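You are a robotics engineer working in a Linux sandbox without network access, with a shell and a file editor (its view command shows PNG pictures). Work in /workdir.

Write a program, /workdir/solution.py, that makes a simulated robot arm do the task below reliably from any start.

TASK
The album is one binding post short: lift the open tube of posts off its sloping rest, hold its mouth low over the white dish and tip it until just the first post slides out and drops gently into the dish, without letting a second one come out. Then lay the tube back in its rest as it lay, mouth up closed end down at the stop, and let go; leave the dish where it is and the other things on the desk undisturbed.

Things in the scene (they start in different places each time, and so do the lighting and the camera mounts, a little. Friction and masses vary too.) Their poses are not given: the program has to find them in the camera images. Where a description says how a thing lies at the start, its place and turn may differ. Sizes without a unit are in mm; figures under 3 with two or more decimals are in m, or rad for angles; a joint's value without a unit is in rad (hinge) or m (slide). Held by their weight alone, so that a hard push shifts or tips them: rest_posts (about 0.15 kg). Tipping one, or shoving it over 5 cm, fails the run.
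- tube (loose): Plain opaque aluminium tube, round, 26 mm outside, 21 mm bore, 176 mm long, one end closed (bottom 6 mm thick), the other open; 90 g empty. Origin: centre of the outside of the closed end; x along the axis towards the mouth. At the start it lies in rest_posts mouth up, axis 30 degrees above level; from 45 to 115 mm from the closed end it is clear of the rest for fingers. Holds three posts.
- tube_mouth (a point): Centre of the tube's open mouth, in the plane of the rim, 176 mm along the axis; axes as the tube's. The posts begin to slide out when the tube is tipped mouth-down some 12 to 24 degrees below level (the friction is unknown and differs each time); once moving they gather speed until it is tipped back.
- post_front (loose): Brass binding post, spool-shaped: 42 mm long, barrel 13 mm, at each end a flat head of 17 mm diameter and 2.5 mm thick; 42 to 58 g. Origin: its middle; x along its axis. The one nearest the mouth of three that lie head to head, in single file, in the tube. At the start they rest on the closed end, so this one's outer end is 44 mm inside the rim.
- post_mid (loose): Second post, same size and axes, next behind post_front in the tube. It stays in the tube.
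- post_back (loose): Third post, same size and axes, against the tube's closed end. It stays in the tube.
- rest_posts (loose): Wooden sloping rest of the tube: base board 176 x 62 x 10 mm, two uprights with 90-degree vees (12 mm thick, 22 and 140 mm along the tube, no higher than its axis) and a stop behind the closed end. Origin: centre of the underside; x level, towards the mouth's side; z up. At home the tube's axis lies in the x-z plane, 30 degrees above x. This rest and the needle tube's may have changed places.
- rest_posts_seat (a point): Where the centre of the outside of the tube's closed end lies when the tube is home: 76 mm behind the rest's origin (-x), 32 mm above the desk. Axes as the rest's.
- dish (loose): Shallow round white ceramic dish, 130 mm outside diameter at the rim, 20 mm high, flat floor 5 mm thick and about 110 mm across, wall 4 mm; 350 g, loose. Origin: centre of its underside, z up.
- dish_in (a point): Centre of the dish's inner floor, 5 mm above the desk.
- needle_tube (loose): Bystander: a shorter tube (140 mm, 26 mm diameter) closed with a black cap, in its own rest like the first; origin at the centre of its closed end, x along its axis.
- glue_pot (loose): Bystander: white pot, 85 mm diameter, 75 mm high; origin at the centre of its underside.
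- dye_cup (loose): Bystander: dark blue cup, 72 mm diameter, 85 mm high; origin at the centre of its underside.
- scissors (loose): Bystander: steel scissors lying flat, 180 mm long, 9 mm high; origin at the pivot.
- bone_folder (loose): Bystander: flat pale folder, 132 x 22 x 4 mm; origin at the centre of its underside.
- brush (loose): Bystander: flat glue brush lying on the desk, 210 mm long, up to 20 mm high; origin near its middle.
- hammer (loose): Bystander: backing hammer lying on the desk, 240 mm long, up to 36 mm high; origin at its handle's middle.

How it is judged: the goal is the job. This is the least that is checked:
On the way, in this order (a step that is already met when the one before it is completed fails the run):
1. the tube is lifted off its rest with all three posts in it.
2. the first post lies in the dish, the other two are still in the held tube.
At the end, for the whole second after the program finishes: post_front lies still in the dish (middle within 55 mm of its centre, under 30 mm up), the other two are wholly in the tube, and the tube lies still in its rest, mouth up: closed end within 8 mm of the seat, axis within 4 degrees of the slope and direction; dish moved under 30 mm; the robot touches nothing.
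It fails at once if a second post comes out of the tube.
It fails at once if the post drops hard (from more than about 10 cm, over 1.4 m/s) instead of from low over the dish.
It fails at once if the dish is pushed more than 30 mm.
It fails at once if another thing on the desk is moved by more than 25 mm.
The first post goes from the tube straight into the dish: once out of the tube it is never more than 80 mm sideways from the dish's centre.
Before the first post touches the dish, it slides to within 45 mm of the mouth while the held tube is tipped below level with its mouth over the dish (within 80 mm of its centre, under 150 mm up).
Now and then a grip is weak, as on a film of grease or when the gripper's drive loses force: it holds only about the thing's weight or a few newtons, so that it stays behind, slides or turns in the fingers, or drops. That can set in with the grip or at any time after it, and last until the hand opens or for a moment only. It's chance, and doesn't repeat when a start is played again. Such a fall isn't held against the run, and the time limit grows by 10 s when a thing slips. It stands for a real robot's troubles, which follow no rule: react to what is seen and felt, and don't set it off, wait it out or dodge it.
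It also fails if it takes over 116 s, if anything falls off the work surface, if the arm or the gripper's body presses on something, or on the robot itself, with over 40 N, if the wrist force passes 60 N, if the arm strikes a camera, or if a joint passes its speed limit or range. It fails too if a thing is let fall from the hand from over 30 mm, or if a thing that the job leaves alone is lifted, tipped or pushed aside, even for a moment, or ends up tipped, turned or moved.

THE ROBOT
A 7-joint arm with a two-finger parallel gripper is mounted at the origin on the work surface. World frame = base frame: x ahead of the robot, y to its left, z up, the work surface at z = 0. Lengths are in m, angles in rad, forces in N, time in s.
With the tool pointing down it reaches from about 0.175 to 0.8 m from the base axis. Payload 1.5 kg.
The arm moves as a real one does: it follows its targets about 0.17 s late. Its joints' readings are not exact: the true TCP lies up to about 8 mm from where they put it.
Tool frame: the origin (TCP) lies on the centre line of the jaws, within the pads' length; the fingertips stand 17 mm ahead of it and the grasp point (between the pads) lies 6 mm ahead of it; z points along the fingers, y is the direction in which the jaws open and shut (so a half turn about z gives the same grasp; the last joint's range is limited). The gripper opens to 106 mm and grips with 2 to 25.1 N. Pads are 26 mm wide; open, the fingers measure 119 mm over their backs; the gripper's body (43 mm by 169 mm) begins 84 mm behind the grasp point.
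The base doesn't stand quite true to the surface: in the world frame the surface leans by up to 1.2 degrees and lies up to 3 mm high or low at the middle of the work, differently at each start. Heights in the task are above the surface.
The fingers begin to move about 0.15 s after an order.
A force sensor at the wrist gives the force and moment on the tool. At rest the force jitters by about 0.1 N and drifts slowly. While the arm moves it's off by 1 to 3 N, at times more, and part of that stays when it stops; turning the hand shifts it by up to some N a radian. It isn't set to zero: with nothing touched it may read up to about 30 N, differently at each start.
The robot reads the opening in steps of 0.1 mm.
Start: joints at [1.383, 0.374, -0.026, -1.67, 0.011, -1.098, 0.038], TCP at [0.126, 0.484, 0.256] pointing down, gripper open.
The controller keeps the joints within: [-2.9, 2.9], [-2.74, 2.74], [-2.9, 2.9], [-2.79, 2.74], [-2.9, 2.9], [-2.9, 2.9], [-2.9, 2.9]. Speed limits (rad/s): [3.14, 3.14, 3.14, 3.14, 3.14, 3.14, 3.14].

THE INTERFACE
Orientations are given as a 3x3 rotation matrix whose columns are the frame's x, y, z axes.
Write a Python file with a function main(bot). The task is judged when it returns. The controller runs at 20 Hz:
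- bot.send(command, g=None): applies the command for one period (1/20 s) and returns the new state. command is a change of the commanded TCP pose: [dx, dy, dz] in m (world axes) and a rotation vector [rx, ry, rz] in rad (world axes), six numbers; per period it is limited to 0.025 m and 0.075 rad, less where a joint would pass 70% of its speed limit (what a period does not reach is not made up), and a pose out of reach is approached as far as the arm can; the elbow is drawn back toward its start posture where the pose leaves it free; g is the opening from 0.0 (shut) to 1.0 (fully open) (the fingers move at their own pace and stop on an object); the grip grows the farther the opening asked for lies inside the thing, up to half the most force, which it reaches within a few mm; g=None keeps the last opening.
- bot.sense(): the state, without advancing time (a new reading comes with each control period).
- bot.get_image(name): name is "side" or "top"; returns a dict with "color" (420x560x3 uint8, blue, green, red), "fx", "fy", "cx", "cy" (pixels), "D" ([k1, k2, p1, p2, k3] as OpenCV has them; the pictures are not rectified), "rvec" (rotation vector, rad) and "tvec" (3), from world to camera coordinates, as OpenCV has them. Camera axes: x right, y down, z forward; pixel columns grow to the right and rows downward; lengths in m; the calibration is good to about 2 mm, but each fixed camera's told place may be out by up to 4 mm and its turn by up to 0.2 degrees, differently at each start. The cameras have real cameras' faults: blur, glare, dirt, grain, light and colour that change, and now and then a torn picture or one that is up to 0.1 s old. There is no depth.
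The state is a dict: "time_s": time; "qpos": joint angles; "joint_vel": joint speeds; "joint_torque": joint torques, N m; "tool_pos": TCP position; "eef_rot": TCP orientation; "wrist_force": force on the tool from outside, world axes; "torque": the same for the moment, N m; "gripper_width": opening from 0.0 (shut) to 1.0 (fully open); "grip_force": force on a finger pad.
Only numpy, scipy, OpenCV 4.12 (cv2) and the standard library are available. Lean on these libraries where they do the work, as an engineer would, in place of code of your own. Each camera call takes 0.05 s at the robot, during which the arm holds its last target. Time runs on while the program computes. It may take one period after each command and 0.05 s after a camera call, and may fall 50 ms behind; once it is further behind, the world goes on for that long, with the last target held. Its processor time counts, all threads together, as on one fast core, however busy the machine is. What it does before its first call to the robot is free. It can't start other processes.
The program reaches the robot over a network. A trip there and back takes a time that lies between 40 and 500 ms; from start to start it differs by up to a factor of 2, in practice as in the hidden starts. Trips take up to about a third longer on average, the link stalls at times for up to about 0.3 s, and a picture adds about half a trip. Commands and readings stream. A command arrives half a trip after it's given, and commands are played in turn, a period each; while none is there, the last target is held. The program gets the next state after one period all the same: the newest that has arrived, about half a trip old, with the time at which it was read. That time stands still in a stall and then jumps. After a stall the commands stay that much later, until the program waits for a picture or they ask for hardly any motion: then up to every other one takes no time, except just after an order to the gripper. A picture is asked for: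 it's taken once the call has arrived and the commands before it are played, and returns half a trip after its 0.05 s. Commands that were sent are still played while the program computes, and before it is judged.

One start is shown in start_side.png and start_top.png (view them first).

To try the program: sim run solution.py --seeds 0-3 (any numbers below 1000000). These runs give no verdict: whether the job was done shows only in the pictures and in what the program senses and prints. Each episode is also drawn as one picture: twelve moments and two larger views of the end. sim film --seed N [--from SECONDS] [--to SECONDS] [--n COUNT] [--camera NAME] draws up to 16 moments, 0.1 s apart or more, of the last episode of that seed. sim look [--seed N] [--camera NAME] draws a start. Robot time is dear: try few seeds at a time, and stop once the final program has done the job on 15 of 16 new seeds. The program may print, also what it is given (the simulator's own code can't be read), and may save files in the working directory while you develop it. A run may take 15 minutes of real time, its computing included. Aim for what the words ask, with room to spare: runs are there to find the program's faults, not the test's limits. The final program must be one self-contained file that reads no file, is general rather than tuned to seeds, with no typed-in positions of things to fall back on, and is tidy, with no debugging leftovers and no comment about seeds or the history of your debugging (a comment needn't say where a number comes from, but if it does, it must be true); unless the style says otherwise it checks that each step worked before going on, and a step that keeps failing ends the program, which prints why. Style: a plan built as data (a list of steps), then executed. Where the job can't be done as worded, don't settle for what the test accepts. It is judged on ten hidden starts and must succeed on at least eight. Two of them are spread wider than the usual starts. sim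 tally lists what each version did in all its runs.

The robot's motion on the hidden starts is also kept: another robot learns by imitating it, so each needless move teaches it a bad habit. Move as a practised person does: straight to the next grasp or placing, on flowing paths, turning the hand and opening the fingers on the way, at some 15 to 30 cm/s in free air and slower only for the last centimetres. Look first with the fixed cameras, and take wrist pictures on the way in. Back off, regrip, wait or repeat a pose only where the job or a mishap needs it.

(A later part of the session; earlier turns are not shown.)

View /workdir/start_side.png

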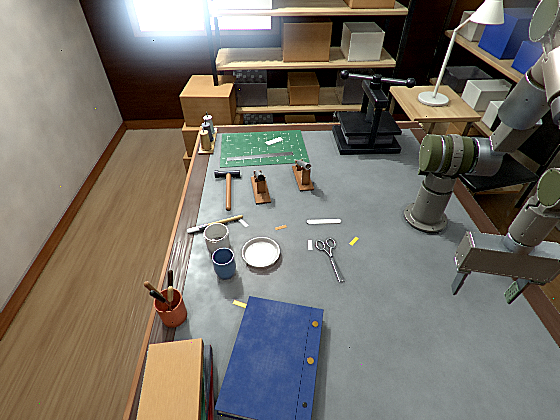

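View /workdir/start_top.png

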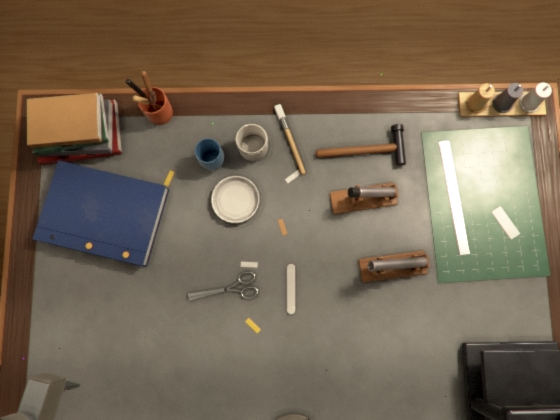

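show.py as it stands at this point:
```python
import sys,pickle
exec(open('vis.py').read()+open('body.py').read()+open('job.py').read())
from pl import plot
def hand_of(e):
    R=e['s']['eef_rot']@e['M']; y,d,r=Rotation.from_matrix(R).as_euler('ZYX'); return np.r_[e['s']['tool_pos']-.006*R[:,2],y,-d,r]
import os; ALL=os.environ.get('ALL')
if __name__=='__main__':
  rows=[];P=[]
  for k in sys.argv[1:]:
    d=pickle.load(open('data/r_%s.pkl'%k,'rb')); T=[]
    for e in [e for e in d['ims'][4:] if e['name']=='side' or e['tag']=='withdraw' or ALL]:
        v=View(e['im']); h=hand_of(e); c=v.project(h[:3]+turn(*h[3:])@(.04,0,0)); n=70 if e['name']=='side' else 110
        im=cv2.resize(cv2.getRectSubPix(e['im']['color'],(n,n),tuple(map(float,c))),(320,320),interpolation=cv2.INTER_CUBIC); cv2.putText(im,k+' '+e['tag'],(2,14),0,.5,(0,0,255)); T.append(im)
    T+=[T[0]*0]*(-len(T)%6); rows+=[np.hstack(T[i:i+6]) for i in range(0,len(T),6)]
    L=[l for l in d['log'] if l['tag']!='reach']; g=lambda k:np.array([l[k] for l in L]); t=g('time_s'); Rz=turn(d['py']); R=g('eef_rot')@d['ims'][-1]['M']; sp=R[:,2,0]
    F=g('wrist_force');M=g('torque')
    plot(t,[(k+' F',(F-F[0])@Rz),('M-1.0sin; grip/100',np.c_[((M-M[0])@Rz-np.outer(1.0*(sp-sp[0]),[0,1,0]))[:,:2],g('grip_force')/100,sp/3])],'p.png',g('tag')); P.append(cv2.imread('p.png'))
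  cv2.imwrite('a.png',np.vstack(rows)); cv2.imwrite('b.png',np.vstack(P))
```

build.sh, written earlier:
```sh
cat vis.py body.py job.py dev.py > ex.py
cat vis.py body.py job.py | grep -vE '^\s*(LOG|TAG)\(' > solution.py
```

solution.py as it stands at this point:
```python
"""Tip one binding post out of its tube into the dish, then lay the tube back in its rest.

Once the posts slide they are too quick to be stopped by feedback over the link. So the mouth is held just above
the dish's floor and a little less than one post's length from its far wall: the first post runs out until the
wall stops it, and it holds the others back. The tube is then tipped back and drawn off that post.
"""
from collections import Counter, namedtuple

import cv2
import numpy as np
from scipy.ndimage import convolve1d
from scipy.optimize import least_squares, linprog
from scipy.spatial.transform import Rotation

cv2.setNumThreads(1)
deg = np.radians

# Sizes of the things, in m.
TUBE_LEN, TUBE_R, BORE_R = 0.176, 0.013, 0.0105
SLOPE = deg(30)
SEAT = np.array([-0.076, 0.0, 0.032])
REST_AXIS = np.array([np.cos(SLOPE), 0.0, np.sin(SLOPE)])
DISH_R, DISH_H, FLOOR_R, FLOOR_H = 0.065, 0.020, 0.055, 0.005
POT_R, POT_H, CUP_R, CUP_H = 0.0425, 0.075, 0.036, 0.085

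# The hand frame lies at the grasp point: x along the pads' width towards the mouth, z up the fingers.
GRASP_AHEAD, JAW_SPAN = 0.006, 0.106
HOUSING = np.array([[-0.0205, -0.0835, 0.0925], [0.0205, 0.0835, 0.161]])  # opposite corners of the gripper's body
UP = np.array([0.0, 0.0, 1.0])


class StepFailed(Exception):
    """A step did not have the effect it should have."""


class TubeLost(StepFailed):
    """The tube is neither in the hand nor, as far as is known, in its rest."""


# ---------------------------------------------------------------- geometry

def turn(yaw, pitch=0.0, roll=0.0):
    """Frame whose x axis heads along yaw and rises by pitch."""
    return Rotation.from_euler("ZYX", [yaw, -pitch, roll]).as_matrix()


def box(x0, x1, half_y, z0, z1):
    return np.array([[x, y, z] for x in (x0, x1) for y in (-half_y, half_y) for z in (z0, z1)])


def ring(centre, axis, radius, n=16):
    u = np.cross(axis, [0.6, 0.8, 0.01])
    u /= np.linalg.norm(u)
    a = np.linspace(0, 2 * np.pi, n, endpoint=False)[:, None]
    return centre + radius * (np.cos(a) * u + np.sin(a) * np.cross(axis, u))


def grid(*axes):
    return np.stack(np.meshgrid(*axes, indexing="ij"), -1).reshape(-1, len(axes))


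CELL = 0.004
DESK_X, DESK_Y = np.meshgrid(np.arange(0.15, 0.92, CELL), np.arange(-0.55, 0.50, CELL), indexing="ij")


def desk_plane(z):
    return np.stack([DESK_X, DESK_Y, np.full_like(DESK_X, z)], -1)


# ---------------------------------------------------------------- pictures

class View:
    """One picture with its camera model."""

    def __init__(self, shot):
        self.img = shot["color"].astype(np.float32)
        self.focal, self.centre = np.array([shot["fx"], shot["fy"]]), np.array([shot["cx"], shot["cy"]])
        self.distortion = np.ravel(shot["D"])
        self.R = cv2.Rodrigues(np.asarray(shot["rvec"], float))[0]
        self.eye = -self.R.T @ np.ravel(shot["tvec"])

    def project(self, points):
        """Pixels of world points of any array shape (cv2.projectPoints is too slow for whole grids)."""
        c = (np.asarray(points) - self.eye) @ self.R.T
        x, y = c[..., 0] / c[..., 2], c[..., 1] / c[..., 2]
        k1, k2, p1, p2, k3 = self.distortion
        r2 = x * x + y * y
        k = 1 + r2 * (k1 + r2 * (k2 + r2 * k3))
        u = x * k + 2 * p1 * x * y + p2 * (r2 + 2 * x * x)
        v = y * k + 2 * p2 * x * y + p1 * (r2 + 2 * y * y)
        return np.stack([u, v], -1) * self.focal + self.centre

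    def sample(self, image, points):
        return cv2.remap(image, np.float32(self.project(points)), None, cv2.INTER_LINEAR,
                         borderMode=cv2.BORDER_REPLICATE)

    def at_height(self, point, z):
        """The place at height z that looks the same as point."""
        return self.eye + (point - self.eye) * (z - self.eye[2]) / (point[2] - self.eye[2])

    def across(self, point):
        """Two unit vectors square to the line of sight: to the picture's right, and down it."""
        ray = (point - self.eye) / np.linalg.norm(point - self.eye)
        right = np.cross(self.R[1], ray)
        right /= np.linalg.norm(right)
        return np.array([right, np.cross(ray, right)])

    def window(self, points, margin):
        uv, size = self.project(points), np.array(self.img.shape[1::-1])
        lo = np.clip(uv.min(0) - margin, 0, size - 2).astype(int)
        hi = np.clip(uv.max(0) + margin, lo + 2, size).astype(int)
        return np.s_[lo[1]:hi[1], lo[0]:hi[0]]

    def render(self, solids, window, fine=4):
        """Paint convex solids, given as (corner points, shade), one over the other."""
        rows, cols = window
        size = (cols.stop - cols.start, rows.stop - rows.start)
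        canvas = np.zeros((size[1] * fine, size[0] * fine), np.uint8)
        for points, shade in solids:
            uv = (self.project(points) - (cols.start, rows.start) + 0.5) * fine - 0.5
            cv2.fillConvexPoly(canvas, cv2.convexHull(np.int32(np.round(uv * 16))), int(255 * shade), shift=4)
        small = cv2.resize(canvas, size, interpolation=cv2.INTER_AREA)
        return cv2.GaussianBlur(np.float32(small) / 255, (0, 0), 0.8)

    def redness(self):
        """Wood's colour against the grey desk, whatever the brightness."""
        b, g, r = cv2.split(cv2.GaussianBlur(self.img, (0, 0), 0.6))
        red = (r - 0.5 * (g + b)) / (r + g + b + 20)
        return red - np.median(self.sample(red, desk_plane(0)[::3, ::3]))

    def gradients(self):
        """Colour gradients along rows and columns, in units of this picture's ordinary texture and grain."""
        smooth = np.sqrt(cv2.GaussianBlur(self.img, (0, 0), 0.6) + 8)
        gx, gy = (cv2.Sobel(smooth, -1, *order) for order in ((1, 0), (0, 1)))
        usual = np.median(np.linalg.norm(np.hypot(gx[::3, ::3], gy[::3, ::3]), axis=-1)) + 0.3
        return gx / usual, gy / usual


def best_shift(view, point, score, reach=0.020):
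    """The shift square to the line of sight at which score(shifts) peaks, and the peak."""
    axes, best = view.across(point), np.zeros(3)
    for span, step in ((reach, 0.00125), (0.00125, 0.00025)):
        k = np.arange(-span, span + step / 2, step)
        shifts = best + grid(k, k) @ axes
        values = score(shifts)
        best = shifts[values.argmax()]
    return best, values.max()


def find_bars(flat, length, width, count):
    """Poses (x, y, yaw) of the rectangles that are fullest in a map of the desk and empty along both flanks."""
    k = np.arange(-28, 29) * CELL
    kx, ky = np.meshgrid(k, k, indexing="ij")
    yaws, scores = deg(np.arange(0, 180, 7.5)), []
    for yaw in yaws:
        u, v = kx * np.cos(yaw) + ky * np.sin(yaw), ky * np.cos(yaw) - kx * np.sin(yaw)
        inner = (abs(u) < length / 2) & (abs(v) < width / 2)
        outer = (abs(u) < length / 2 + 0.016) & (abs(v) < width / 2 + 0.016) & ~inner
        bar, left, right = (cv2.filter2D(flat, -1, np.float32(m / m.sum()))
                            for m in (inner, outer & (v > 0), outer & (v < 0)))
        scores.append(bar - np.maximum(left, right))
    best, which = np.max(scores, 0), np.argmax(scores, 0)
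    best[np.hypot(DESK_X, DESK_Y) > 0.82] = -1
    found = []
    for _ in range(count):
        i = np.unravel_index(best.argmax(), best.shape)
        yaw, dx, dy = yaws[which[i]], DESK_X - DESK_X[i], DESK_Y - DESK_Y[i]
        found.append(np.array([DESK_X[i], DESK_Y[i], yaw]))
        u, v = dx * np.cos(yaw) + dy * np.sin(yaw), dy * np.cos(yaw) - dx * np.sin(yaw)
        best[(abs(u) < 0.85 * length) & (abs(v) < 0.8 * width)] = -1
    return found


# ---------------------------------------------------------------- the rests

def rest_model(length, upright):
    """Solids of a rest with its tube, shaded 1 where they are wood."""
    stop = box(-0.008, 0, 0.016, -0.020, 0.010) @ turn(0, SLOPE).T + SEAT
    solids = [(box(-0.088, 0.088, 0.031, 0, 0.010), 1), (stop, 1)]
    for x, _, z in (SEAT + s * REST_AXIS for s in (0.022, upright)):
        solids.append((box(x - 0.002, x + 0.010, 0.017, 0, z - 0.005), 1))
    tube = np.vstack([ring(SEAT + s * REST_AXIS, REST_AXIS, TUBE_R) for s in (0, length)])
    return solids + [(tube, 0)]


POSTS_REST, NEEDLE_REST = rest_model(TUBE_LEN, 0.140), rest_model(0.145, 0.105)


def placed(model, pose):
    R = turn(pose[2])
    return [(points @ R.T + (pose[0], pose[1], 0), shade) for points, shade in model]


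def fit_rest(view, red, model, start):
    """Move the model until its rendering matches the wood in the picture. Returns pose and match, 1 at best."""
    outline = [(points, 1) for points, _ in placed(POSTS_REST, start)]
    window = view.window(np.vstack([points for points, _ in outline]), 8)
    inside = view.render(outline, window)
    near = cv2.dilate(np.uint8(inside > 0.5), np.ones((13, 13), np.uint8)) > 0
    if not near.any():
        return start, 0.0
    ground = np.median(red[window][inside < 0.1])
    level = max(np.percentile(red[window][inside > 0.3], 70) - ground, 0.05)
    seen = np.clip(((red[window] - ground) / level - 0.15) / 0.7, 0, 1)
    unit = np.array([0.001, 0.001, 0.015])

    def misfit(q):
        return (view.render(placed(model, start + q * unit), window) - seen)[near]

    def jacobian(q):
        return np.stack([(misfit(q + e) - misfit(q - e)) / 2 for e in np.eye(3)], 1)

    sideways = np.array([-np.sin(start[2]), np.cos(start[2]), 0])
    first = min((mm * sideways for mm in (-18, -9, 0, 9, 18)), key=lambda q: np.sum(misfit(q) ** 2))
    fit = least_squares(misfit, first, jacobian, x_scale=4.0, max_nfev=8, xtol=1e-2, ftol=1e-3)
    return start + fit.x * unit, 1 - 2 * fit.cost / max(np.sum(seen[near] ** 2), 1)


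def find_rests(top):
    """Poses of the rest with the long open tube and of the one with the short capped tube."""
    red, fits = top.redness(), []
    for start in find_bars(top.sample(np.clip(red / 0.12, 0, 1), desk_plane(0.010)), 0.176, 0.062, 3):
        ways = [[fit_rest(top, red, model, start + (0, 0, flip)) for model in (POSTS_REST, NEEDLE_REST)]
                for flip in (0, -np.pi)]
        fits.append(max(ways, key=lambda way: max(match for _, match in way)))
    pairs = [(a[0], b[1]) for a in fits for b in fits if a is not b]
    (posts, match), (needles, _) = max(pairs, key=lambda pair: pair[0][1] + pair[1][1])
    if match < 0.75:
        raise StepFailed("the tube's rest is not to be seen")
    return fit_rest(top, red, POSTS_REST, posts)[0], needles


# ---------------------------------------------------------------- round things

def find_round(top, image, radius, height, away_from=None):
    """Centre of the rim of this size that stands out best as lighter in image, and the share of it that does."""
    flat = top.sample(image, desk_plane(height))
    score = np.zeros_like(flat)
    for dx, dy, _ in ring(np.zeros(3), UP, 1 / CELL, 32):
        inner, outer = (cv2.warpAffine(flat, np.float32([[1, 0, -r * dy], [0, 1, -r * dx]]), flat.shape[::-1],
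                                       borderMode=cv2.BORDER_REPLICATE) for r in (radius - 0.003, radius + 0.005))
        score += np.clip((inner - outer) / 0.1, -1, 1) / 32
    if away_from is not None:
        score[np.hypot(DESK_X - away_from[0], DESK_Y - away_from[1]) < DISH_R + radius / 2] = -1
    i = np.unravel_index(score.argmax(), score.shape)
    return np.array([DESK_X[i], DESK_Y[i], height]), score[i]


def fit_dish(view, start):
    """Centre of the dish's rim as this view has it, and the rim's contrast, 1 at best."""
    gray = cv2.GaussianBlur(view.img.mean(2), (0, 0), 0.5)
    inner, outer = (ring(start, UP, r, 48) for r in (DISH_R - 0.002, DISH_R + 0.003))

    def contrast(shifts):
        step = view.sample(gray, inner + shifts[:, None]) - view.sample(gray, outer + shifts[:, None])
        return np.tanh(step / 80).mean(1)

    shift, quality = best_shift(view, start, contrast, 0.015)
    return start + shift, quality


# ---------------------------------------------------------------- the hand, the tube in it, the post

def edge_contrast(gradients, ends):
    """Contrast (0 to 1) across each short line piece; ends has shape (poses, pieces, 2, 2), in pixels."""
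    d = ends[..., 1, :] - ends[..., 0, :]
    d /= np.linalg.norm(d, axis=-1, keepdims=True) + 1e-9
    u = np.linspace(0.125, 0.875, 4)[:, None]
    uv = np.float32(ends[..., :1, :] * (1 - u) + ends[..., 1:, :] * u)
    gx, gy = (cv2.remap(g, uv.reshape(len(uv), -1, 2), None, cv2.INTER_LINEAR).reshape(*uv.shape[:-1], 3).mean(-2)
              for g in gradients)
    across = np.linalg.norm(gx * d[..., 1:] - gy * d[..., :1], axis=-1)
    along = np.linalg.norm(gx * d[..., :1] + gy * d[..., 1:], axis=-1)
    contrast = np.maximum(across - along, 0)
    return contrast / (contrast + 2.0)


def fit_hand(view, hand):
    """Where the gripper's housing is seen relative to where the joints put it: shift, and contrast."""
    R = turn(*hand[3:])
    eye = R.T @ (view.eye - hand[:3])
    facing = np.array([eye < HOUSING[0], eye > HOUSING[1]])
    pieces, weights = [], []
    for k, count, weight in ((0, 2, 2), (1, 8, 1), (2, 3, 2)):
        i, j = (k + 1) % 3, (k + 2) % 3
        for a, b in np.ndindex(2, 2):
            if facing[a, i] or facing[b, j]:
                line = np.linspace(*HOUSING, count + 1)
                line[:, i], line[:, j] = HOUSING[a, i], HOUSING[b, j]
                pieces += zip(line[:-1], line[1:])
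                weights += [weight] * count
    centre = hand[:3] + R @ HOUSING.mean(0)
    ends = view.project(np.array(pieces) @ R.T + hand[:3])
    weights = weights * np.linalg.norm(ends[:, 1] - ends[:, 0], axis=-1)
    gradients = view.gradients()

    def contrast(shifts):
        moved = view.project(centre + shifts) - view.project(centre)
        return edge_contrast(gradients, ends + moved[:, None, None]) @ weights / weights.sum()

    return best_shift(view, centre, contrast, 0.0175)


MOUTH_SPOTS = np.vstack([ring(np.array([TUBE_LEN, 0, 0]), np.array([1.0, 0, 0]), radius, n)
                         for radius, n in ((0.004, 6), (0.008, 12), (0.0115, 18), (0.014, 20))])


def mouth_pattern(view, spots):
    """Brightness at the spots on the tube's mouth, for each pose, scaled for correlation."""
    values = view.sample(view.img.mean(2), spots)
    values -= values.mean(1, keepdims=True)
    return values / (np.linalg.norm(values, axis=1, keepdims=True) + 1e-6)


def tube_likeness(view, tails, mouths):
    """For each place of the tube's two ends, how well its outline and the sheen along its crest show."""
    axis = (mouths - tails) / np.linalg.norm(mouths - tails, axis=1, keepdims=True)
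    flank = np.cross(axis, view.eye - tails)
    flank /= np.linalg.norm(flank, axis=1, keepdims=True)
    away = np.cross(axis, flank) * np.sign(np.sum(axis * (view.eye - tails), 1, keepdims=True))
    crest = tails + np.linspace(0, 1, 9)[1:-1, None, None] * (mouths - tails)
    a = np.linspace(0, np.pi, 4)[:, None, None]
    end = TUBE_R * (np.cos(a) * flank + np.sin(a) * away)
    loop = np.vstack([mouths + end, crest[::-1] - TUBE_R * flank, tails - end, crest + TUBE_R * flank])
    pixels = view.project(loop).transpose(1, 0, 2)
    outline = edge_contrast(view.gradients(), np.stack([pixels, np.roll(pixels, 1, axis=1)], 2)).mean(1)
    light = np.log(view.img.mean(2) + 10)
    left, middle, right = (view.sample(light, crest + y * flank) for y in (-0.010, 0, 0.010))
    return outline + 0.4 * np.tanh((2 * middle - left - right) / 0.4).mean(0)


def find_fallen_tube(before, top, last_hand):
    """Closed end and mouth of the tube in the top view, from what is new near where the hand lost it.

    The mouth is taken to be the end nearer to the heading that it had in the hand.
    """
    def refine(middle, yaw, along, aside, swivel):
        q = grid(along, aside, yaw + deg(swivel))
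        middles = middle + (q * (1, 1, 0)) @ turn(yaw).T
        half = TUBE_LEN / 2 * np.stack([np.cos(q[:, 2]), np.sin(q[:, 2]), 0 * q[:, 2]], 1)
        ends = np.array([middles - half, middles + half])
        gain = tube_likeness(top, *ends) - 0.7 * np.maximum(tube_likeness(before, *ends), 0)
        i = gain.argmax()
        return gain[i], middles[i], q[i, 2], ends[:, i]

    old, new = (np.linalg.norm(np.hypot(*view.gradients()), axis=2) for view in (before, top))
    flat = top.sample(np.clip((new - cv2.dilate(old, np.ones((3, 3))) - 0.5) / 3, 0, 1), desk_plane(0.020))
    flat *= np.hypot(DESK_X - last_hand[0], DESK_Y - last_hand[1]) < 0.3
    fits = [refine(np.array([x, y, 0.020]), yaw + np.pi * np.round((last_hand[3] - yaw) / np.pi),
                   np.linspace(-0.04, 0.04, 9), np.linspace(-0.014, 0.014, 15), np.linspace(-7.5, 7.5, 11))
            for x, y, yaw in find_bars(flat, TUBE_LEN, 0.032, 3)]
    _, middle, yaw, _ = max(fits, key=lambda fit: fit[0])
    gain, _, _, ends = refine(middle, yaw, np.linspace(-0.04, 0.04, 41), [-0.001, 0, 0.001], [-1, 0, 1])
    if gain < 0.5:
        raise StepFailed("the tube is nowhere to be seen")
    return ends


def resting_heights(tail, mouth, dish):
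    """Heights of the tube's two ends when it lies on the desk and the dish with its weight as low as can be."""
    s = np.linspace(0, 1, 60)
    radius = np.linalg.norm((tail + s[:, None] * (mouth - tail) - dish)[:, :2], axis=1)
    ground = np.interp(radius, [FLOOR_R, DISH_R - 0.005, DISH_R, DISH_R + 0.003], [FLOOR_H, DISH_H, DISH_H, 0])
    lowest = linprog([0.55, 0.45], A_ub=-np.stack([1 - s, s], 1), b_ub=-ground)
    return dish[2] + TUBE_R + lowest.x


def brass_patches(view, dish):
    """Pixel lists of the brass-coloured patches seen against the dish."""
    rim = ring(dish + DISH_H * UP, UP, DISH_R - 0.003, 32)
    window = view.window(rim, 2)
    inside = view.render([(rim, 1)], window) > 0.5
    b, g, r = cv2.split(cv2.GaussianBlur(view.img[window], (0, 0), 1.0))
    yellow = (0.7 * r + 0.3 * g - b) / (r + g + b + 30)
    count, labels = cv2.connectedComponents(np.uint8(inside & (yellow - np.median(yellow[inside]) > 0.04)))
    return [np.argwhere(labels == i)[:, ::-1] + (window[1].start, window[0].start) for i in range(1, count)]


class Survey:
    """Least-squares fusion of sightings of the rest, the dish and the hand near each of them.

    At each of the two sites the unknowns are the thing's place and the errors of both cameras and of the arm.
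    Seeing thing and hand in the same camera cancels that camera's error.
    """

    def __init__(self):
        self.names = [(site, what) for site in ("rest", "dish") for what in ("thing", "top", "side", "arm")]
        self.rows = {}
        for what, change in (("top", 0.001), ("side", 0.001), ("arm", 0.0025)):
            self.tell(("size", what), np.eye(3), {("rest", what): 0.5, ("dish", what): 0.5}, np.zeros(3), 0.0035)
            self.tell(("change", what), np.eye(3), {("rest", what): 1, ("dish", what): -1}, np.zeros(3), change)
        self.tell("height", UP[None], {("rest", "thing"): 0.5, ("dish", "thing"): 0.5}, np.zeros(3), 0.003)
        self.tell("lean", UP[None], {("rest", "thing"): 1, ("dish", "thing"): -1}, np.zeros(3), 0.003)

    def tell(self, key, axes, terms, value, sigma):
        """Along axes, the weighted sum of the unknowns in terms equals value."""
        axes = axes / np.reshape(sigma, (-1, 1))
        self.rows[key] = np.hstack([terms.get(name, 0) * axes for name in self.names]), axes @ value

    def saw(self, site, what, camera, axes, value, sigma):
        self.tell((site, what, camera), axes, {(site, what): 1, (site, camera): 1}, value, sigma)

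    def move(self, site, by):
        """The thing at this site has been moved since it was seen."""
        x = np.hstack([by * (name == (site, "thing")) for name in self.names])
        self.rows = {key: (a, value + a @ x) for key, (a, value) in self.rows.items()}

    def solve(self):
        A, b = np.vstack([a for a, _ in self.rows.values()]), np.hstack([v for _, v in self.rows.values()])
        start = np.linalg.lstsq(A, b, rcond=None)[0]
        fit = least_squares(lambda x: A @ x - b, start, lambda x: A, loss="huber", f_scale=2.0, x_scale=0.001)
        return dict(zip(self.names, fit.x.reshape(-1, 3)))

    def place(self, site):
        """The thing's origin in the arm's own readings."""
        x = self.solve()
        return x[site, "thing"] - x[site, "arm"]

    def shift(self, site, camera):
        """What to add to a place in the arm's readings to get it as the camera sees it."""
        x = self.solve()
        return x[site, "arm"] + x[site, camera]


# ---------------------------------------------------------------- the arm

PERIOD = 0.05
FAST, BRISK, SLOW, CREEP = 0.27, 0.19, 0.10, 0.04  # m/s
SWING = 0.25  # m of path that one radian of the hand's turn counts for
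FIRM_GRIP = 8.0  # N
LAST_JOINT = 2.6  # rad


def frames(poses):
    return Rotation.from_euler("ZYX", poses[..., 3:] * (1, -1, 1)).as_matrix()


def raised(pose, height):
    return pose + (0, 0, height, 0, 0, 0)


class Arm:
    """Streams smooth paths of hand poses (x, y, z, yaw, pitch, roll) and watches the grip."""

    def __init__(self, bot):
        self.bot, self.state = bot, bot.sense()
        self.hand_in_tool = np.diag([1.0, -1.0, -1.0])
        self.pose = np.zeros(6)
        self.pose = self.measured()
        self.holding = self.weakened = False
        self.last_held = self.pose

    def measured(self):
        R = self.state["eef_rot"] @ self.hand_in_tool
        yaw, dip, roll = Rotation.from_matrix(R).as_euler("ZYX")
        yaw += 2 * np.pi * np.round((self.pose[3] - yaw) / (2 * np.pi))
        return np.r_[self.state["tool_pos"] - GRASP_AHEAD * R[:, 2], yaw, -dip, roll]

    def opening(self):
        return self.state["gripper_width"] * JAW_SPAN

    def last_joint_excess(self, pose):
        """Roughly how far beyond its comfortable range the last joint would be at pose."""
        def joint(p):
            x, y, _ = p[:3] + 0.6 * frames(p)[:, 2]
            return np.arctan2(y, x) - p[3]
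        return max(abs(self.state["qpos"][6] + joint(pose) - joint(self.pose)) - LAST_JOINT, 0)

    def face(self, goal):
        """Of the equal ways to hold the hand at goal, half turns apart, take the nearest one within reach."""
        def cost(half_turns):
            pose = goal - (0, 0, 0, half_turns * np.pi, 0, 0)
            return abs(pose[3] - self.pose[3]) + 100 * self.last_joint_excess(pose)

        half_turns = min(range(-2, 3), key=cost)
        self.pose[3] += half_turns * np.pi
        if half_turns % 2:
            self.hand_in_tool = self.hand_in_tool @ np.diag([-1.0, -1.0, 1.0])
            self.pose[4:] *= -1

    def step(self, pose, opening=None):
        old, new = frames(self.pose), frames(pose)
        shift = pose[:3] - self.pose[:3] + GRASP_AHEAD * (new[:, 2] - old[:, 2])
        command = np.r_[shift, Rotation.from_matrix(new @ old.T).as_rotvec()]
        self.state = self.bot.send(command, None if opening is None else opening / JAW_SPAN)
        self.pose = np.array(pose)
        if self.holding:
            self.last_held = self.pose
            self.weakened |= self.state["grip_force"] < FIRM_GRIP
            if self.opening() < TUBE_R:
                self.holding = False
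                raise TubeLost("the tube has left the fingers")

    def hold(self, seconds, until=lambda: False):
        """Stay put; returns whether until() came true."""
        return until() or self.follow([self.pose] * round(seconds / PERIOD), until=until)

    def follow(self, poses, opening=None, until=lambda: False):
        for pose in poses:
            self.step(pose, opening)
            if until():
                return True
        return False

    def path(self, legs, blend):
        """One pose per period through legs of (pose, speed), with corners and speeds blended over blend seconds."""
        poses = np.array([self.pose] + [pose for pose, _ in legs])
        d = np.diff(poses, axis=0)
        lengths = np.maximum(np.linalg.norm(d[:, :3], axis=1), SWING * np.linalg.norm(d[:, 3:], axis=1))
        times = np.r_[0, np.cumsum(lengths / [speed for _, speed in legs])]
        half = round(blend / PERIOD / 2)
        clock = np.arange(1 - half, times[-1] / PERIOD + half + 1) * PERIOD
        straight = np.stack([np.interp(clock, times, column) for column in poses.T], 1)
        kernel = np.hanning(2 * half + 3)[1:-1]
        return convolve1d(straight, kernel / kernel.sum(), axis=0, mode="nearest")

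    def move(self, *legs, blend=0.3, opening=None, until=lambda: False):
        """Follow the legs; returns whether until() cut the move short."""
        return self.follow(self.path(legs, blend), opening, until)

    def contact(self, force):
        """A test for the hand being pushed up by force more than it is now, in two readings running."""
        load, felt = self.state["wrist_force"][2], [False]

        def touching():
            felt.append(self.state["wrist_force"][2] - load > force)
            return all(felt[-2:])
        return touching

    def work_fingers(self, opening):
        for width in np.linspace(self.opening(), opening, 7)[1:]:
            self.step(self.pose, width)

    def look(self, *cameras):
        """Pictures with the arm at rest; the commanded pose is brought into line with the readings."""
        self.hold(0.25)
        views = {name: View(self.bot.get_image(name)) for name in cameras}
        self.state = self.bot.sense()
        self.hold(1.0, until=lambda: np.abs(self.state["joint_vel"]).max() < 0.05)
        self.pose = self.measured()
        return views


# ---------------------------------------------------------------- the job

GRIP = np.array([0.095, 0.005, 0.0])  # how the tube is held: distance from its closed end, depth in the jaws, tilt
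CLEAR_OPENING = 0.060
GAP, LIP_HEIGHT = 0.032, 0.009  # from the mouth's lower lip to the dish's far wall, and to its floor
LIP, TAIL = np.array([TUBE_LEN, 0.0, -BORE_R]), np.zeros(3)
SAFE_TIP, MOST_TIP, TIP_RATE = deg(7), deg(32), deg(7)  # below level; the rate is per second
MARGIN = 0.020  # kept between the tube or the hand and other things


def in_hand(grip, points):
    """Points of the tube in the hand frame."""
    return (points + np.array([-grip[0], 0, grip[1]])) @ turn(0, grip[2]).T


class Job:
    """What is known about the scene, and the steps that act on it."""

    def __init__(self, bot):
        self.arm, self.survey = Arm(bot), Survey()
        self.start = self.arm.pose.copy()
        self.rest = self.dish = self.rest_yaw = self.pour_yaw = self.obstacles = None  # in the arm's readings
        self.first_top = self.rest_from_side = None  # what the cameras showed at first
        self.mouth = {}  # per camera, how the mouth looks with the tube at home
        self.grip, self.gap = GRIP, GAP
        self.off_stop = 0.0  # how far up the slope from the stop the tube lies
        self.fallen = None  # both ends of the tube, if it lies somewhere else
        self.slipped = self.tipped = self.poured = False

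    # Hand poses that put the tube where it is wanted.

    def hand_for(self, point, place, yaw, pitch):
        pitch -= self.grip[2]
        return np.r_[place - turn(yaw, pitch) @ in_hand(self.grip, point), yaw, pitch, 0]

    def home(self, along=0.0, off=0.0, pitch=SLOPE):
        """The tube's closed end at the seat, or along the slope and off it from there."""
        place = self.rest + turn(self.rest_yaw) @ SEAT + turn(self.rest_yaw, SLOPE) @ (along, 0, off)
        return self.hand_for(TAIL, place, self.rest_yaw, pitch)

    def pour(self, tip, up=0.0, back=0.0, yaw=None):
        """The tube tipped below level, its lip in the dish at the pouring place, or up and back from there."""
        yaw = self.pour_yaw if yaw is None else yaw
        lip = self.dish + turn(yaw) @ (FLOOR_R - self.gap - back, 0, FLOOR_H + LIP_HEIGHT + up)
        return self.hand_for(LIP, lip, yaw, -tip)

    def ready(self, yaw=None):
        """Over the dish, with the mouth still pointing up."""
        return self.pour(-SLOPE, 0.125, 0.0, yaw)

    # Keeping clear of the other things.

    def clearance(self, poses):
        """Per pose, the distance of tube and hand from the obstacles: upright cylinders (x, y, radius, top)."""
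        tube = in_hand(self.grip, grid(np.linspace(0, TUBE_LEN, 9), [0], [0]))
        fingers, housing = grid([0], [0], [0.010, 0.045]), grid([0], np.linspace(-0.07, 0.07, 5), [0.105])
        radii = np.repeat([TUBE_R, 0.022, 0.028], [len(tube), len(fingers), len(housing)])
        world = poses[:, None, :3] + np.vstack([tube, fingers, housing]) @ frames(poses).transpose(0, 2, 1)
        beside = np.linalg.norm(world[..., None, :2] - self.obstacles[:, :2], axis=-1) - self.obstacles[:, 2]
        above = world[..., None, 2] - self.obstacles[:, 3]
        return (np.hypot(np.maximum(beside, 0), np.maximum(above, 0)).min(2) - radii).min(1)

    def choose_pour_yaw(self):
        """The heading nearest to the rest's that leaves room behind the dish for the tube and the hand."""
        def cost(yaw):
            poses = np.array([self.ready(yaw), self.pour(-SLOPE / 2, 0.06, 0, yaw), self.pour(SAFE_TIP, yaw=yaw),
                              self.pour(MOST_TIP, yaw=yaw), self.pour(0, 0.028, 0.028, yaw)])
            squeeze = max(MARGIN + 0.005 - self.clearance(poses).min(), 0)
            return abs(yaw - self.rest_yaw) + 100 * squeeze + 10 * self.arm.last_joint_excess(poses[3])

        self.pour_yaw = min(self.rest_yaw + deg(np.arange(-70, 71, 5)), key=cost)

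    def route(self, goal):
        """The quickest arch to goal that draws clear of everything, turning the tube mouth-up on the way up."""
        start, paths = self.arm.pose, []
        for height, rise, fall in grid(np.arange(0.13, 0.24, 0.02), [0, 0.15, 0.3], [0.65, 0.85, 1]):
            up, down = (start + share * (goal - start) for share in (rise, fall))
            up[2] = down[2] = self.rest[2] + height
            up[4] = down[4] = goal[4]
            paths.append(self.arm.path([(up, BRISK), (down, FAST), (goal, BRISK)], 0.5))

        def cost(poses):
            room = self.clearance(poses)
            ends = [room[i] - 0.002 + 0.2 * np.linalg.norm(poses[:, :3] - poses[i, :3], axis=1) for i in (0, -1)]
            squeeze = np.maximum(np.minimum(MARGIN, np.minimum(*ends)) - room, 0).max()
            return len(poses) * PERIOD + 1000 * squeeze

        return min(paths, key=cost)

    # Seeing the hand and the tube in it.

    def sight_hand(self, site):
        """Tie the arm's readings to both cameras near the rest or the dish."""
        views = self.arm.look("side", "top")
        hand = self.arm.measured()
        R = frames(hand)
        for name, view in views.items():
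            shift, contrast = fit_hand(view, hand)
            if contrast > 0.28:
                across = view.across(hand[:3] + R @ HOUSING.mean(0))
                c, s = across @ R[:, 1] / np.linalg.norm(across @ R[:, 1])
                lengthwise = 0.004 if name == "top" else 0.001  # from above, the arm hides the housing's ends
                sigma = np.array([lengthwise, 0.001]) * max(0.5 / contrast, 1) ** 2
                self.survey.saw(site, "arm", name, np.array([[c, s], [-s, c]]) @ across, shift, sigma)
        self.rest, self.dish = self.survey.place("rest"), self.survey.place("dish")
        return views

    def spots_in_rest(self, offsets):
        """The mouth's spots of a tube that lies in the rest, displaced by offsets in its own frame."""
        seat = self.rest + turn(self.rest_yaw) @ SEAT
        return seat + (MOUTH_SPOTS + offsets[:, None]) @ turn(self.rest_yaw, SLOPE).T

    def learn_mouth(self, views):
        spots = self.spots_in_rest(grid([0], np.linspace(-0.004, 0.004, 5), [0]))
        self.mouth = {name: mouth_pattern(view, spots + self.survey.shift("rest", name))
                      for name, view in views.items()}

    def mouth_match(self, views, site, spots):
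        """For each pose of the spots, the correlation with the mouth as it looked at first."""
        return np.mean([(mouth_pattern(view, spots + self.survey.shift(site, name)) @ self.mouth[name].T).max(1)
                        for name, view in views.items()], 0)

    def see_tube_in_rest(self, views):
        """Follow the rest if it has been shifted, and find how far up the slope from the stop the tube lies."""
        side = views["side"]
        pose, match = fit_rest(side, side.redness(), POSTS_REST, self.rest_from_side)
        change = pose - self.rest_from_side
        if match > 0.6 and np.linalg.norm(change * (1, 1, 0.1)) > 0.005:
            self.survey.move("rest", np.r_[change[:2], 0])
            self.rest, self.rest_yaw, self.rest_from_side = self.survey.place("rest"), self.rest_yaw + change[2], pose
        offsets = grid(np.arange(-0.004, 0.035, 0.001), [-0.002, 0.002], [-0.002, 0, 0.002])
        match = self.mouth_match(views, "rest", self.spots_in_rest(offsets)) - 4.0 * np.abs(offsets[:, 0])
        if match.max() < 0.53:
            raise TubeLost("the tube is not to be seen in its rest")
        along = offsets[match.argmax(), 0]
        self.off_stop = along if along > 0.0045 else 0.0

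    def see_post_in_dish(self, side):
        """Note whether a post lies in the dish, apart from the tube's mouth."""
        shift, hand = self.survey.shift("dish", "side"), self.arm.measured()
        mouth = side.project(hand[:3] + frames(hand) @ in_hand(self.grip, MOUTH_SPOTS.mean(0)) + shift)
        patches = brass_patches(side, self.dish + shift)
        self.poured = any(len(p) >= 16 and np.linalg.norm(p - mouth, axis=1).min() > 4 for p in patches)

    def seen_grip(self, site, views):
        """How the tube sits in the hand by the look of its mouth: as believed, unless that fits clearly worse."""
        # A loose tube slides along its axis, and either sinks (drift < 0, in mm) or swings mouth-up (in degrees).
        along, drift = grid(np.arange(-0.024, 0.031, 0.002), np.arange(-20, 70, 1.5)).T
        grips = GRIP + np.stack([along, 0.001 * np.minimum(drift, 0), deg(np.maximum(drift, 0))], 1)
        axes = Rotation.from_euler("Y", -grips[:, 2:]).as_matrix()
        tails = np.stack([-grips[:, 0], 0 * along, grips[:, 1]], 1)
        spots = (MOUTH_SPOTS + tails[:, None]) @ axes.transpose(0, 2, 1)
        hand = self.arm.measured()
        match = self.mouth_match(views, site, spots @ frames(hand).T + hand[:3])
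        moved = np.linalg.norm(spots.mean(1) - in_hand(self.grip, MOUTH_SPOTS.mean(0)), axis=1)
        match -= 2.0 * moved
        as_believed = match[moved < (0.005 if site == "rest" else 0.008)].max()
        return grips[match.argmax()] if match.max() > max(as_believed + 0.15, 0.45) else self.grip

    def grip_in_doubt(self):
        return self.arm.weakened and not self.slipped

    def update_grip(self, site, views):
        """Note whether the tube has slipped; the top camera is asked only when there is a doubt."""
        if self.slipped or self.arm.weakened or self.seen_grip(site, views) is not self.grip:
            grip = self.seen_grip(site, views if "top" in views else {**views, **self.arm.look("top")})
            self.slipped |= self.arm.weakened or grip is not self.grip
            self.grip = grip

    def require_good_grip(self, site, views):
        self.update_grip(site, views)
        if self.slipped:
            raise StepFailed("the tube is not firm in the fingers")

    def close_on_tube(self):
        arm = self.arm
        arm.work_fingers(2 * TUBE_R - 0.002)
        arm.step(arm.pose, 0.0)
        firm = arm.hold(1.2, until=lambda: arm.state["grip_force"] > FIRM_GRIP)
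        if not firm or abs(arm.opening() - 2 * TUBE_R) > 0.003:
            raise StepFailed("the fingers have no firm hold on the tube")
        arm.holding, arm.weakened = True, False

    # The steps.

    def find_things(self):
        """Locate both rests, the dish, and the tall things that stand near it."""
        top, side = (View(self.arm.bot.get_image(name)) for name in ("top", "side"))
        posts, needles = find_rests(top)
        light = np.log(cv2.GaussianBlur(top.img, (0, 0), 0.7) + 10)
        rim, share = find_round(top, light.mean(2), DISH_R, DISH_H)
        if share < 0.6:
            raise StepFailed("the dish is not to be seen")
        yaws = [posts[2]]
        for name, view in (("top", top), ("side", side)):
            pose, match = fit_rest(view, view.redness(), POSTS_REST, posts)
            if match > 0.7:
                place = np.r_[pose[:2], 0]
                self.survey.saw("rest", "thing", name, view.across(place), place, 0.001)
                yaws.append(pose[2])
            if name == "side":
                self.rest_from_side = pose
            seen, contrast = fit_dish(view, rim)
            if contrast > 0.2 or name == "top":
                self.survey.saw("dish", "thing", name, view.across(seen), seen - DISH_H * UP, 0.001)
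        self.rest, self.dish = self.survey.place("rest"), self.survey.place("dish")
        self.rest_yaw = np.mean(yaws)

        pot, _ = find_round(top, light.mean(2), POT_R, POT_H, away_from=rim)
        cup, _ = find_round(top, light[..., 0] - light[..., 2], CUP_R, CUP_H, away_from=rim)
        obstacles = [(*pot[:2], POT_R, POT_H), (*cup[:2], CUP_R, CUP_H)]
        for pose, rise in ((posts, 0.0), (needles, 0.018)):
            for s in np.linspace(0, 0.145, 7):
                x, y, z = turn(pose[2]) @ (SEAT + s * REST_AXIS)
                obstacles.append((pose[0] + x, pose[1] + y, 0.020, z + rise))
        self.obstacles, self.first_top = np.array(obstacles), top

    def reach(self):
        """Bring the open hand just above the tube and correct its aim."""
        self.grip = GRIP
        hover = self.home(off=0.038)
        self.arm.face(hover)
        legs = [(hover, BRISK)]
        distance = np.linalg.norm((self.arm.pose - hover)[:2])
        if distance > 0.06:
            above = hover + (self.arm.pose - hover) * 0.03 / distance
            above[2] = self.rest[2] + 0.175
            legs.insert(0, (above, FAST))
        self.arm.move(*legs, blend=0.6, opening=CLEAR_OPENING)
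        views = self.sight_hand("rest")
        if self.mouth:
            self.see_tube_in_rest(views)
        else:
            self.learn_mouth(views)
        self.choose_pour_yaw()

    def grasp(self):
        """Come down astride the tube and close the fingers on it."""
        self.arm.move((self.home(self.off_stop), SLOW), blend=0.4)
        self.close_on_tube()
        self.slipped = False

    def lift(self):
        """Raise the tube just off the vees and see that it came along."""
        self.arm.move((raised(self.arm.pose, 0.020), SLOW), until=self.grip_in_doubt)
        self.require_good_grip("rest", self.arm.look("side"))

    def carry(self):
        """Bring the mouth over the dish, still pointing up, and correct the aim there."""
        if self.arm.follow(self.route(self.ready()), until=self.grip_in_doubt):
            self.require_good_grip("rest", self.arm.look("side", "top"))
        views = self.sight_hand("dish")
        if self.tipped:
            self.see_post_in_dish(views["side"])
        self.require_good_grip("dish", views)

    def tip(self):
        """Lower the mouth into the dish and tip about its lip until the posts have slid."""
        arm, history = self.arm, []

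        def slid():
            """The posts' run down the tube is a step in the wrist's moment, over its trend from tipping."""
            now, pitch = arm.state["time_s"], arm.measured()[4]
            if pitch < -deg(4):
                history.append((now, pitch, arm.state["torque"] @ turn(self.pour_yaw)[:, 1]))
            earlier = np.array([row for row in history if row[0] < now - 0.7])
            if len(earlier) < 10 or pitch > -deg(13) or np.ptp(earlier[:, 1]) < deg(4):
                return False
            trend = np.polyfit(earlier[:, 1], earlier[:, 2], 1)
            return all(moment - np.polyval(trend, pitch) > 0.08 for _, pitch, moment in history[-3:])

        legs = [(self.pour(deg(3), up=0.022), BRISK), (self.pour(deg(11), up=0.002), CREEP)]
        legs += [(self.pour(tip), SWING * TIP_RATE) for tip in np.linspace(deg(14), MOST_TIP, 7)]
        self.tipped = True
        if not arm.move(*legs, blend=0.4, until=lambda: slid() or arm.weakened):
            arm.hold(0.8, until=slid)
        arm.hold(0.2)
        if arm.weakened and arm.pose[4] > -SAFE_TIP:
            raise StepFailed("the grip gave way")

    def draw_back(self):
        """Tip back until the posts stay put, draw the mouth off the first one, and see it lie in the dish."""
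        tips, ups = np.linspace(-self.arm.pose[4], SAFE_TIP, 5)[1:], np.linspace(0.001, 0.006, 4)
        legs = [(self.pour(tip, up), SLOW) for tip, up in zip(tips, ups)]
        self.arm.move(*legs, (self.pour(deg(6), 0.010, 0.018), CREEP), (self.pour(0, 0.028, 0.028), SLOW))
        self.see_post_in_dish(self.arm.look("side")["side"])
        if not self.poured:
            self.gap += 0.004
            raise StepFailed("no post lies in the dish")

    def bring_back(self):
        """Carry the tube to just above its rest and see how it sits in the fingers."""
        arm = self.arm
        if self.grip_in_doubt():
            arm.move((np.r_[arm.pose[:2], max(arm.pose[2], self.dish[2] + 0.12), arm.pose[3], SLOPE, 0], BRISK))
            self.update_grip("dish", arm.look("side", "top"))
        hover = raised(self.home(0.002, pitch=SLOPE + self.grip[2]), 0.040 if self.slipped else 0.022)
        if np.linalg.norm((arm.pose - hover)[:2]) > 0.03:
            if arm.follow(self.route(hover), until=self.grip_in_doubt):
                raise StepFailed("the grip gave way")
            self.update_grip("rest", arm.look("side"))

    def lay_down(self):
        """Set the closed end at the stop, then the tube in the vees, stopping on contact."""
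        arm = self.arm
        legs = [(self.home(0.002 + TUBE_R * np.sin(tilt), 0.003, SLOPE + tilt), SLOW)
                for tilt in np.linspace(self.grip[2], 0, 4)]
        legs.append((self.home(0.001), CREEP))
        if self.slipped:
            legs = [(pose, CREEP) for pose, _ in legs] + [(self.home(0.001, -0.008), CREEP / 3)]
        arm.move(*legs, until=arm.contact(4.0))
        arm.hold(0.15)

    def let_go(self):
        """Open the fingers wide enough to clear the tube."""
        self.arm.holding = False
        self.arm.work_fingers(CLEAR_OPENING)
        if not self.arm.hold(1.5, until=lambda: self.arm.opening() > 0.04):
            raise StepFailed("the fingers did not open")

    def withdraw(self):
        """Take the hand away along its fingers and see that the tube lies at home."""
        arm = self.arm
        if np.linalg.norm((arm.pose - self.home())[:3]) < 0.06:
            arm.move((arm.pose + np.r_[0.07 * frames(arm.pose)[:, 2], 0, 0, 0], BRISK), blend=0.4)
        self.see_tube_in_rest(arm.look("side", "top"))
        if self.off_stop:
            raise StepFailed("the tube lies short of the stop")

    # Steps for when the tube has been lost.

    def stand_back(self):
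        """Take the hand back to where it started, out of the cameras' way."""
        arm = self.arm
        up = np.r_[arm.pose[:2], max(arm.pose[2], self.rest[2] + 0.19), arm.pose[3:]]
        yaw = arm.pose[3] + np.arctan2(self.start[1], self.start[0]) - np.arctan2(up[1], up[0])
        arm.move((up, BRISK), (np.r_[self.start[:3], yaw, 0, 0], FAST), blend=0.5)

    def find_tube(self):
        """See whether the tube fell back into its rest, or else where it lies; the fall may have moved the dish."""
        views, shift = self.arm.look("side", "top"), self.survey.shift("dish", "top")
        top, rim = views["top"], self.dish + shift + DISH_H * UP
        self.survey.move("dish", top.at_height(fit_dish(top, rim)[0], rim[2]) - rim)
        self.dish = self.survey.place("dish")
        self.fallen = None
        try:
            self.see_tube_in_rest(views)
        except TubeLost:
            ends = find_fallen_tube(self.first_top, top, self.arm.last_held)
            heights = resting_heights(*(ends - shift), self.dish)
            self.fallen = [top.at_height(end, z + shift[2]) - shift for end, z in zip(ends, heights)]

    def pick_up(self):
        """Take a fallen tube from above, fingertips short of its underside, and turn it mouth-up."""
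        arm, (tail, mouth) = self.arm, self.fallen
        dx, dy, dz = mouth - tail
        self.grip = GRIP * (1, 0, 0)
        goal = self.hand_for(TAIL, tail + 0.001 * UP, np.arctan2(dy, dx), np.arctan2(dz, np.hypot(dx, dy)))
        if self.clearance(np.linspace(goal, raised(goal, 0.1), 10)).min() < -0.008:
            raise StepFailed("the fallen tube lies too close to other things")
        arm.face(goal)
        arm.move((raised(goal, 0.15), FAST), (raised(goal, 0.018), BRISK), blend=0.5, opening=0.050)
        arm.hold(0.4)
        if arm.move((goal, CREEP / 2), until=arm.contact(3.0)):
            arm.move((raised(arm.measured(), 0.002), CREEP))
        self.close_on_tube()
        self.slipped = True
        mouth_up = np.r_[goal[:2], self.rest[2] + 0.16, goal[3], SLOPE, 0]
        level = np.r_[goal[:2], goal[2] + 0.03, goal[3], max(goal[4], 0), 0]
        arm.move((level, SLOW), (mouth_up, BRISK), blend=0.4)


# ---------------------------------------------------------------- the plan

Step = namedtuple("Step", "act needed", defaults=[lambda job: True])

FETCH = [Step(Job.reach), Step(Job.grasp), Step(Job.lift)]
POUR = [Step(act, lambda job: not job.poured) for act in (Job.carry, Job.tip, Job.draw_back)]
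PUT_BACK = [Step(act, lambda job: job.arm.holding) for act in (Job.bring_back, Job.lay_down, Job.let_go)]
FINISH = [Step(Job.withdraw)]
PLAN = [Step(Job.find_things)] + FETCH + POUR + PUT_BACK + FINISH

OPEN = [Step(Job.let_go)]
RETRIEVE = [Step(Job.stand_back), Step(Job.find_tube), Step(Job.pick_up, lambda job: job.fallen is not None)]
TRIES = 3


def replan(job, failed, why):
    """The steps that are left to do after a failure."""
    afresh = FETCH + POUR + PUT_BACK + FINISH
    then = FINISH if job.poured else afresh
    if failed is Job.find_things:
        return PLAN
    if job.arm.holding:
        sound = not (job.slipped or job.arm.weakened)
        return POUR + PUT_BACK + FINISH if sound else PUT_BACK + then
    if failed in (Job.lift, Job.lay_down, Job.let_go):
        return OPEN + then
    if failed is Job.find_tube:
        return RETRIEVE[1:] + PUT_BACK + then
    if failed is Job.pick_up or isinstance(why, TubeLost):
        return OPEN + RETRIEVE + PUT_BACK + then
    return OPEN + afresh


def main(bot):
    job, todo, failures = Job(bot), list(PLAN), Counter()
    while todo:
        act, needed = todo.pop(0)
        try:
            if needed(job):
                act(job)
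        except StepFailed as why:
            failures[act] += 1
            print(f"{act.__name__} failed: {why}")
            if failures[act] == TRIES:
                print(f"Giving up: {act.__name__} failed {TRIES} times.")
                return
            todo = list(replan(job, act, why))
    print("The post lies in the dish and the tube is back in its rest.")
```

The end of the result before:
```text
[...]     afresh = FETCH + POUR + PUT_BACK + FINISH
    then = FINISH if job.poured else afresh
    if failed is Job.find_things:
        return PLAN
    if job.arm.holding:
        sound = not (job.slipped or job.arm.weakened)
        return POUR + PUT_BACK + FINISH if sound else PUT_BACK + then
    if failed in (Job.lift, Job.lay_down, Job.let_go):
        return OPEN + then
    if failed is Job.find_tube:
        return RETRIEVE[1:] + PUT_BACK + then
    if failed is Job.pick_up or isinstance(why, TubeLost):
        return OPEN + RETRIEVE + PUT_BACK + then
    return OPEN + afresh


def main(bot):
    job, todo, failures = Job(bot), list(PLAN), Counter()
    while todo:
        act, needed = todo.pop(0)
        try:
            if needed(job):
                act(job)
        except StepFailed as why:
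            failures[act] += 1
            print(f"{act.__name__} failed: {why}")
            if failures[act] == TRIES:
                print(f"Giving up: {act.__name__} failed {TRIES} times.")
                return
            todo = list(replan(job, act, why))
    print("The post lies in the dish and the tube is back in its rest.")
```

```bash
cd /workdir; python3 - <<'E'
def rep(s,a,b):
    assert a in s,a
    return s.replace(a,b)
s=open('vis.py').read()
a=s.index("def find_rests"); b=s.index("# ---------------------------------------------------------------- round")
s=s[:a]+'''def find_rests(top, side):
    """Poses of the rest with the long open tube and of the one with the short capped tube."""
    red, side_red, fits = top.redness(), side.redness(), []

    def in_both(model, pose, match):
        return pose, 0.65 * match + 0.35 * fit_rest(side, side_red, model, pose)[1]

    models = POSTS_REST, NEEDLE_REST
    for start in find_bars(top.sample(np.clip(red / 0.12, 0, 1), desk_plane(0.010)), 0.176, 0.062, 3):
        ways = [[fit_rest(top, red, model, start + (0, 0, flip)) for model in models] for flip in (0, -np.pi)]
        way = max(ways, key=lambda way: max(match for _, match in way))
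        fits.append([in_both(model, *fit) for model, fit in zip(models, way)])
    pairs = [(a[0], b[1]) for a in fits for b in fits if a is not b]
    (posts, match), (needles, _) = max(pairs, key=lambda pair: pair[0][1] + pair[1][1])
    LOG(np.array([[f[0][1], f[1][1]] for f in fits]).ravel())
    if match < 0.7:
        raise StepFailed("the tube's rest is not to be seen")
    return fit_rest(top, red, POSTS_REST, posts)[0], needles


'''+s[b:]
s=rep(s,"score, reach=0.020)","score, reach)")
s=rep(s,"def ring(centre, axis, radius, n=16):\n",'def ring(centre, axis, radius, n=16):\n    """Points on a circle about an axis."""\n')
s=rep(s,"def grid(*axes):\n",'def grid(*axes):\n    """All combinations of the values, one per row."""\n')
s=rep(s,"CELL = 0.004\n","# The part of the desk that is searched, as a map of square cells.\nCELL = 0.004\n")
open('vis.py','w').write(s)
s=open('job.py').read()
s=rep(s,"find_rests(top)","find_rests(top, side)")
s=rep(s,'''        self.rest, self.dish = self.survey.place("rest"), self.survey.place("dish")
        return views''','''        rest, self.dish = self.survey.place("rest"), self.survey.place("dish")
        if self.arm.holding:  # the tube was taken from where the rest really is
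            along, _, off = (rest - self.rest) @ turn(self.rest_yaw, SLOPE)
            self.grip = self.grip + (-along, off, 0)
        self.rest = rest
        return views''')
s=rep(s,"LAST_JOINT = 2.6  # rad","LAST_JOINT = 2.6  # rad, the range of the last joint that is planned for")
s=rep(s,"    def measured(self):\n",'    def measured(self):\n        """The hand\'s pose by the joints\' readings."""\n')
s=rep(s,"    def close_on_tube(self):\n",'    def close_on_tube(self):\n        """Close gently, then squeeze, and check the width and the force of the grip."""\n')
s=rep(s,"    def grip_in_doubt(self):\n",'    def grip_in_doubt(self):\n        """The grip\'s force has dropped and the tube has not been looked at since."""\n')
open('job.py','w').write(s)
E
sh build.sh; awk 'length>120' solution.py; cat > t19.py <<'E'
import show
from show import *
import glob,time
show.LOG=lambda a:print(a,end=' ')
np.set_printoptions(precision=2,suppress=True,linewidth=200)
for f in sorted(glob.glob('data/g_*')):
    d=pickle.load(open(f,'rb')); V=[View(i) for n,i in d['ims']]; t=time.time(); P,N=find_rests(V[0],V[1]); t=time.time()-t; o=[]
    for k in range(2):
        a,b=V[k].img.mean(2),V[k+2].img.mean(2); o.append(max(np.abs(cv2.phaseCorrelate(a[r:r+42],b[r:r+42])[0]).max() for r in range(0,420,42)))
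    # dirt over the rest in the top view
    c=V[0].project([P[0],P[1],.04]); yy,xx=np.mgrid[:420,:560]; w=(.8*np.exp(-((xx-c[0]+15)**2+(yy-c[1])**2)/(2*20**2)))[...,None].astype(np.float32); V[0].img=V[0].img*(1-w)+w*np.median(V[0].img[150:300,200:400].reshape(-1,3),0)
    try: P2=find_rests(V[0],V[1])[0]
    except StepFailed: P2=P*np.nan
    print(round(t,2),np.array(o),(P2-P)*1e3)
E
python3 t19.py
```

```text
[0.89 0.96 0.95 0.9  0.34 0.33] [0.88 0.96 0.34 0.33 0.92 0.85] 0.5 [0.54 0.51] [-0.83 -0.44 14.16]
[0.92 0.95 0.97 0.91 0.34 0.33] [0.92 0.95 0.34 0.33 0.86 0.8 ] 0.4 [0.54 0.52] [-0.7  -0.36 10.66]
[0.88 0.94 0.95 0.91 0.54 0.55] [0.88 0.94 0.54 0.54 0.86 0.82] 0.5 [0.55 0.53] [-0.91 -0.09 10.45]
[0.93 0.95 0.95 0.89 0.36 0.31] [0.93 0.95 0.36 0.31 0.88 0.81] 0.63 [0.53 0.54] [-0.56 -0.78  2.37]
[0.95 0.93 0.89 0.96 0.39 0.39] [0.89 0.96 0.39 0.39 0.9  0.87] 0.48 [0.51 0.54] [-1.21 -0.52  6.93]
[0.87 0.94 0.96 0.92 0.38 0.38] [0.87 0.94 0.38 0.38 0.86 0.82] 0.45 [0.51 0.52] [-0.69 -0.43 10.67]
[0.87 0.94 0.96 0.92 0.48 0.45] [0.87 0.94 0.48 0.45 0.91 0.87] 0.72 [0.53 0.52] [-0.98 -0.69 16.26]
[0.88 0.95 0.91 0.87 0.45 0.44] [0.87 0.95 0.45 0.44 0.85 0.8 ] 0.59 [0.54 0.52] [-1.37 -0.69 13.79]
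[0.95 0.91 0.88 0.94 0.38 0.36] [0.89 0.95 0.38 0.36 0.84 0.79] 0.43 [0.55 0.52] [-0.46 -0.34  4.65]
[0.92 0.95 0.96 0.9  0.36 0.35] [0.92 0.95 0.36 0.34 0.91 0.83] 0.41 [0.56 0.52] [-0.32 -0.63  5.11]
[0.92 0.95 0.96 0.9  0.3  0.27] [0.91 0.94 0.54 0.27 0.89 0.83] 0.59 [0.56 0.53] [-0.74 -0.42 10.85]
[0.93 0.96 0.9  0.8  0.35 0.33] [0.93 0.96 0.35 0.33 0.81 0.66] 0.54 [0.54 0.56] [-0.68 -0.57  7.12]
[0.88 0.95 0.89 0.82 0.36 0.36] [0.88 0.95 0.35 0.36 0.83 0.77] 0.48 [0.52 0.55] [-0.69 -1.05  8.09]
[0.89 0.96 0.96 0.93 0.39 0.37] [0.89 0.96 0.41 0.4  0.76 0.7 ] 0.45 [0.57 0.52] [-1.22 -1.51 12.23]
[0.89 0.96 0.95 0.9  0.35 0.33] [ 0.89  0.96  0.36  0.33 -0.12 -0.11] 0.44 [0.54 0.51] [nan nan nan]
[0.88 0.9  0.93 0.89 0.4  0.39] [0.88 0.9  0.4  0.39 0.88 0.82] 0.65 [0.54 0.51] [-0.31 -0.51  3.76]
```

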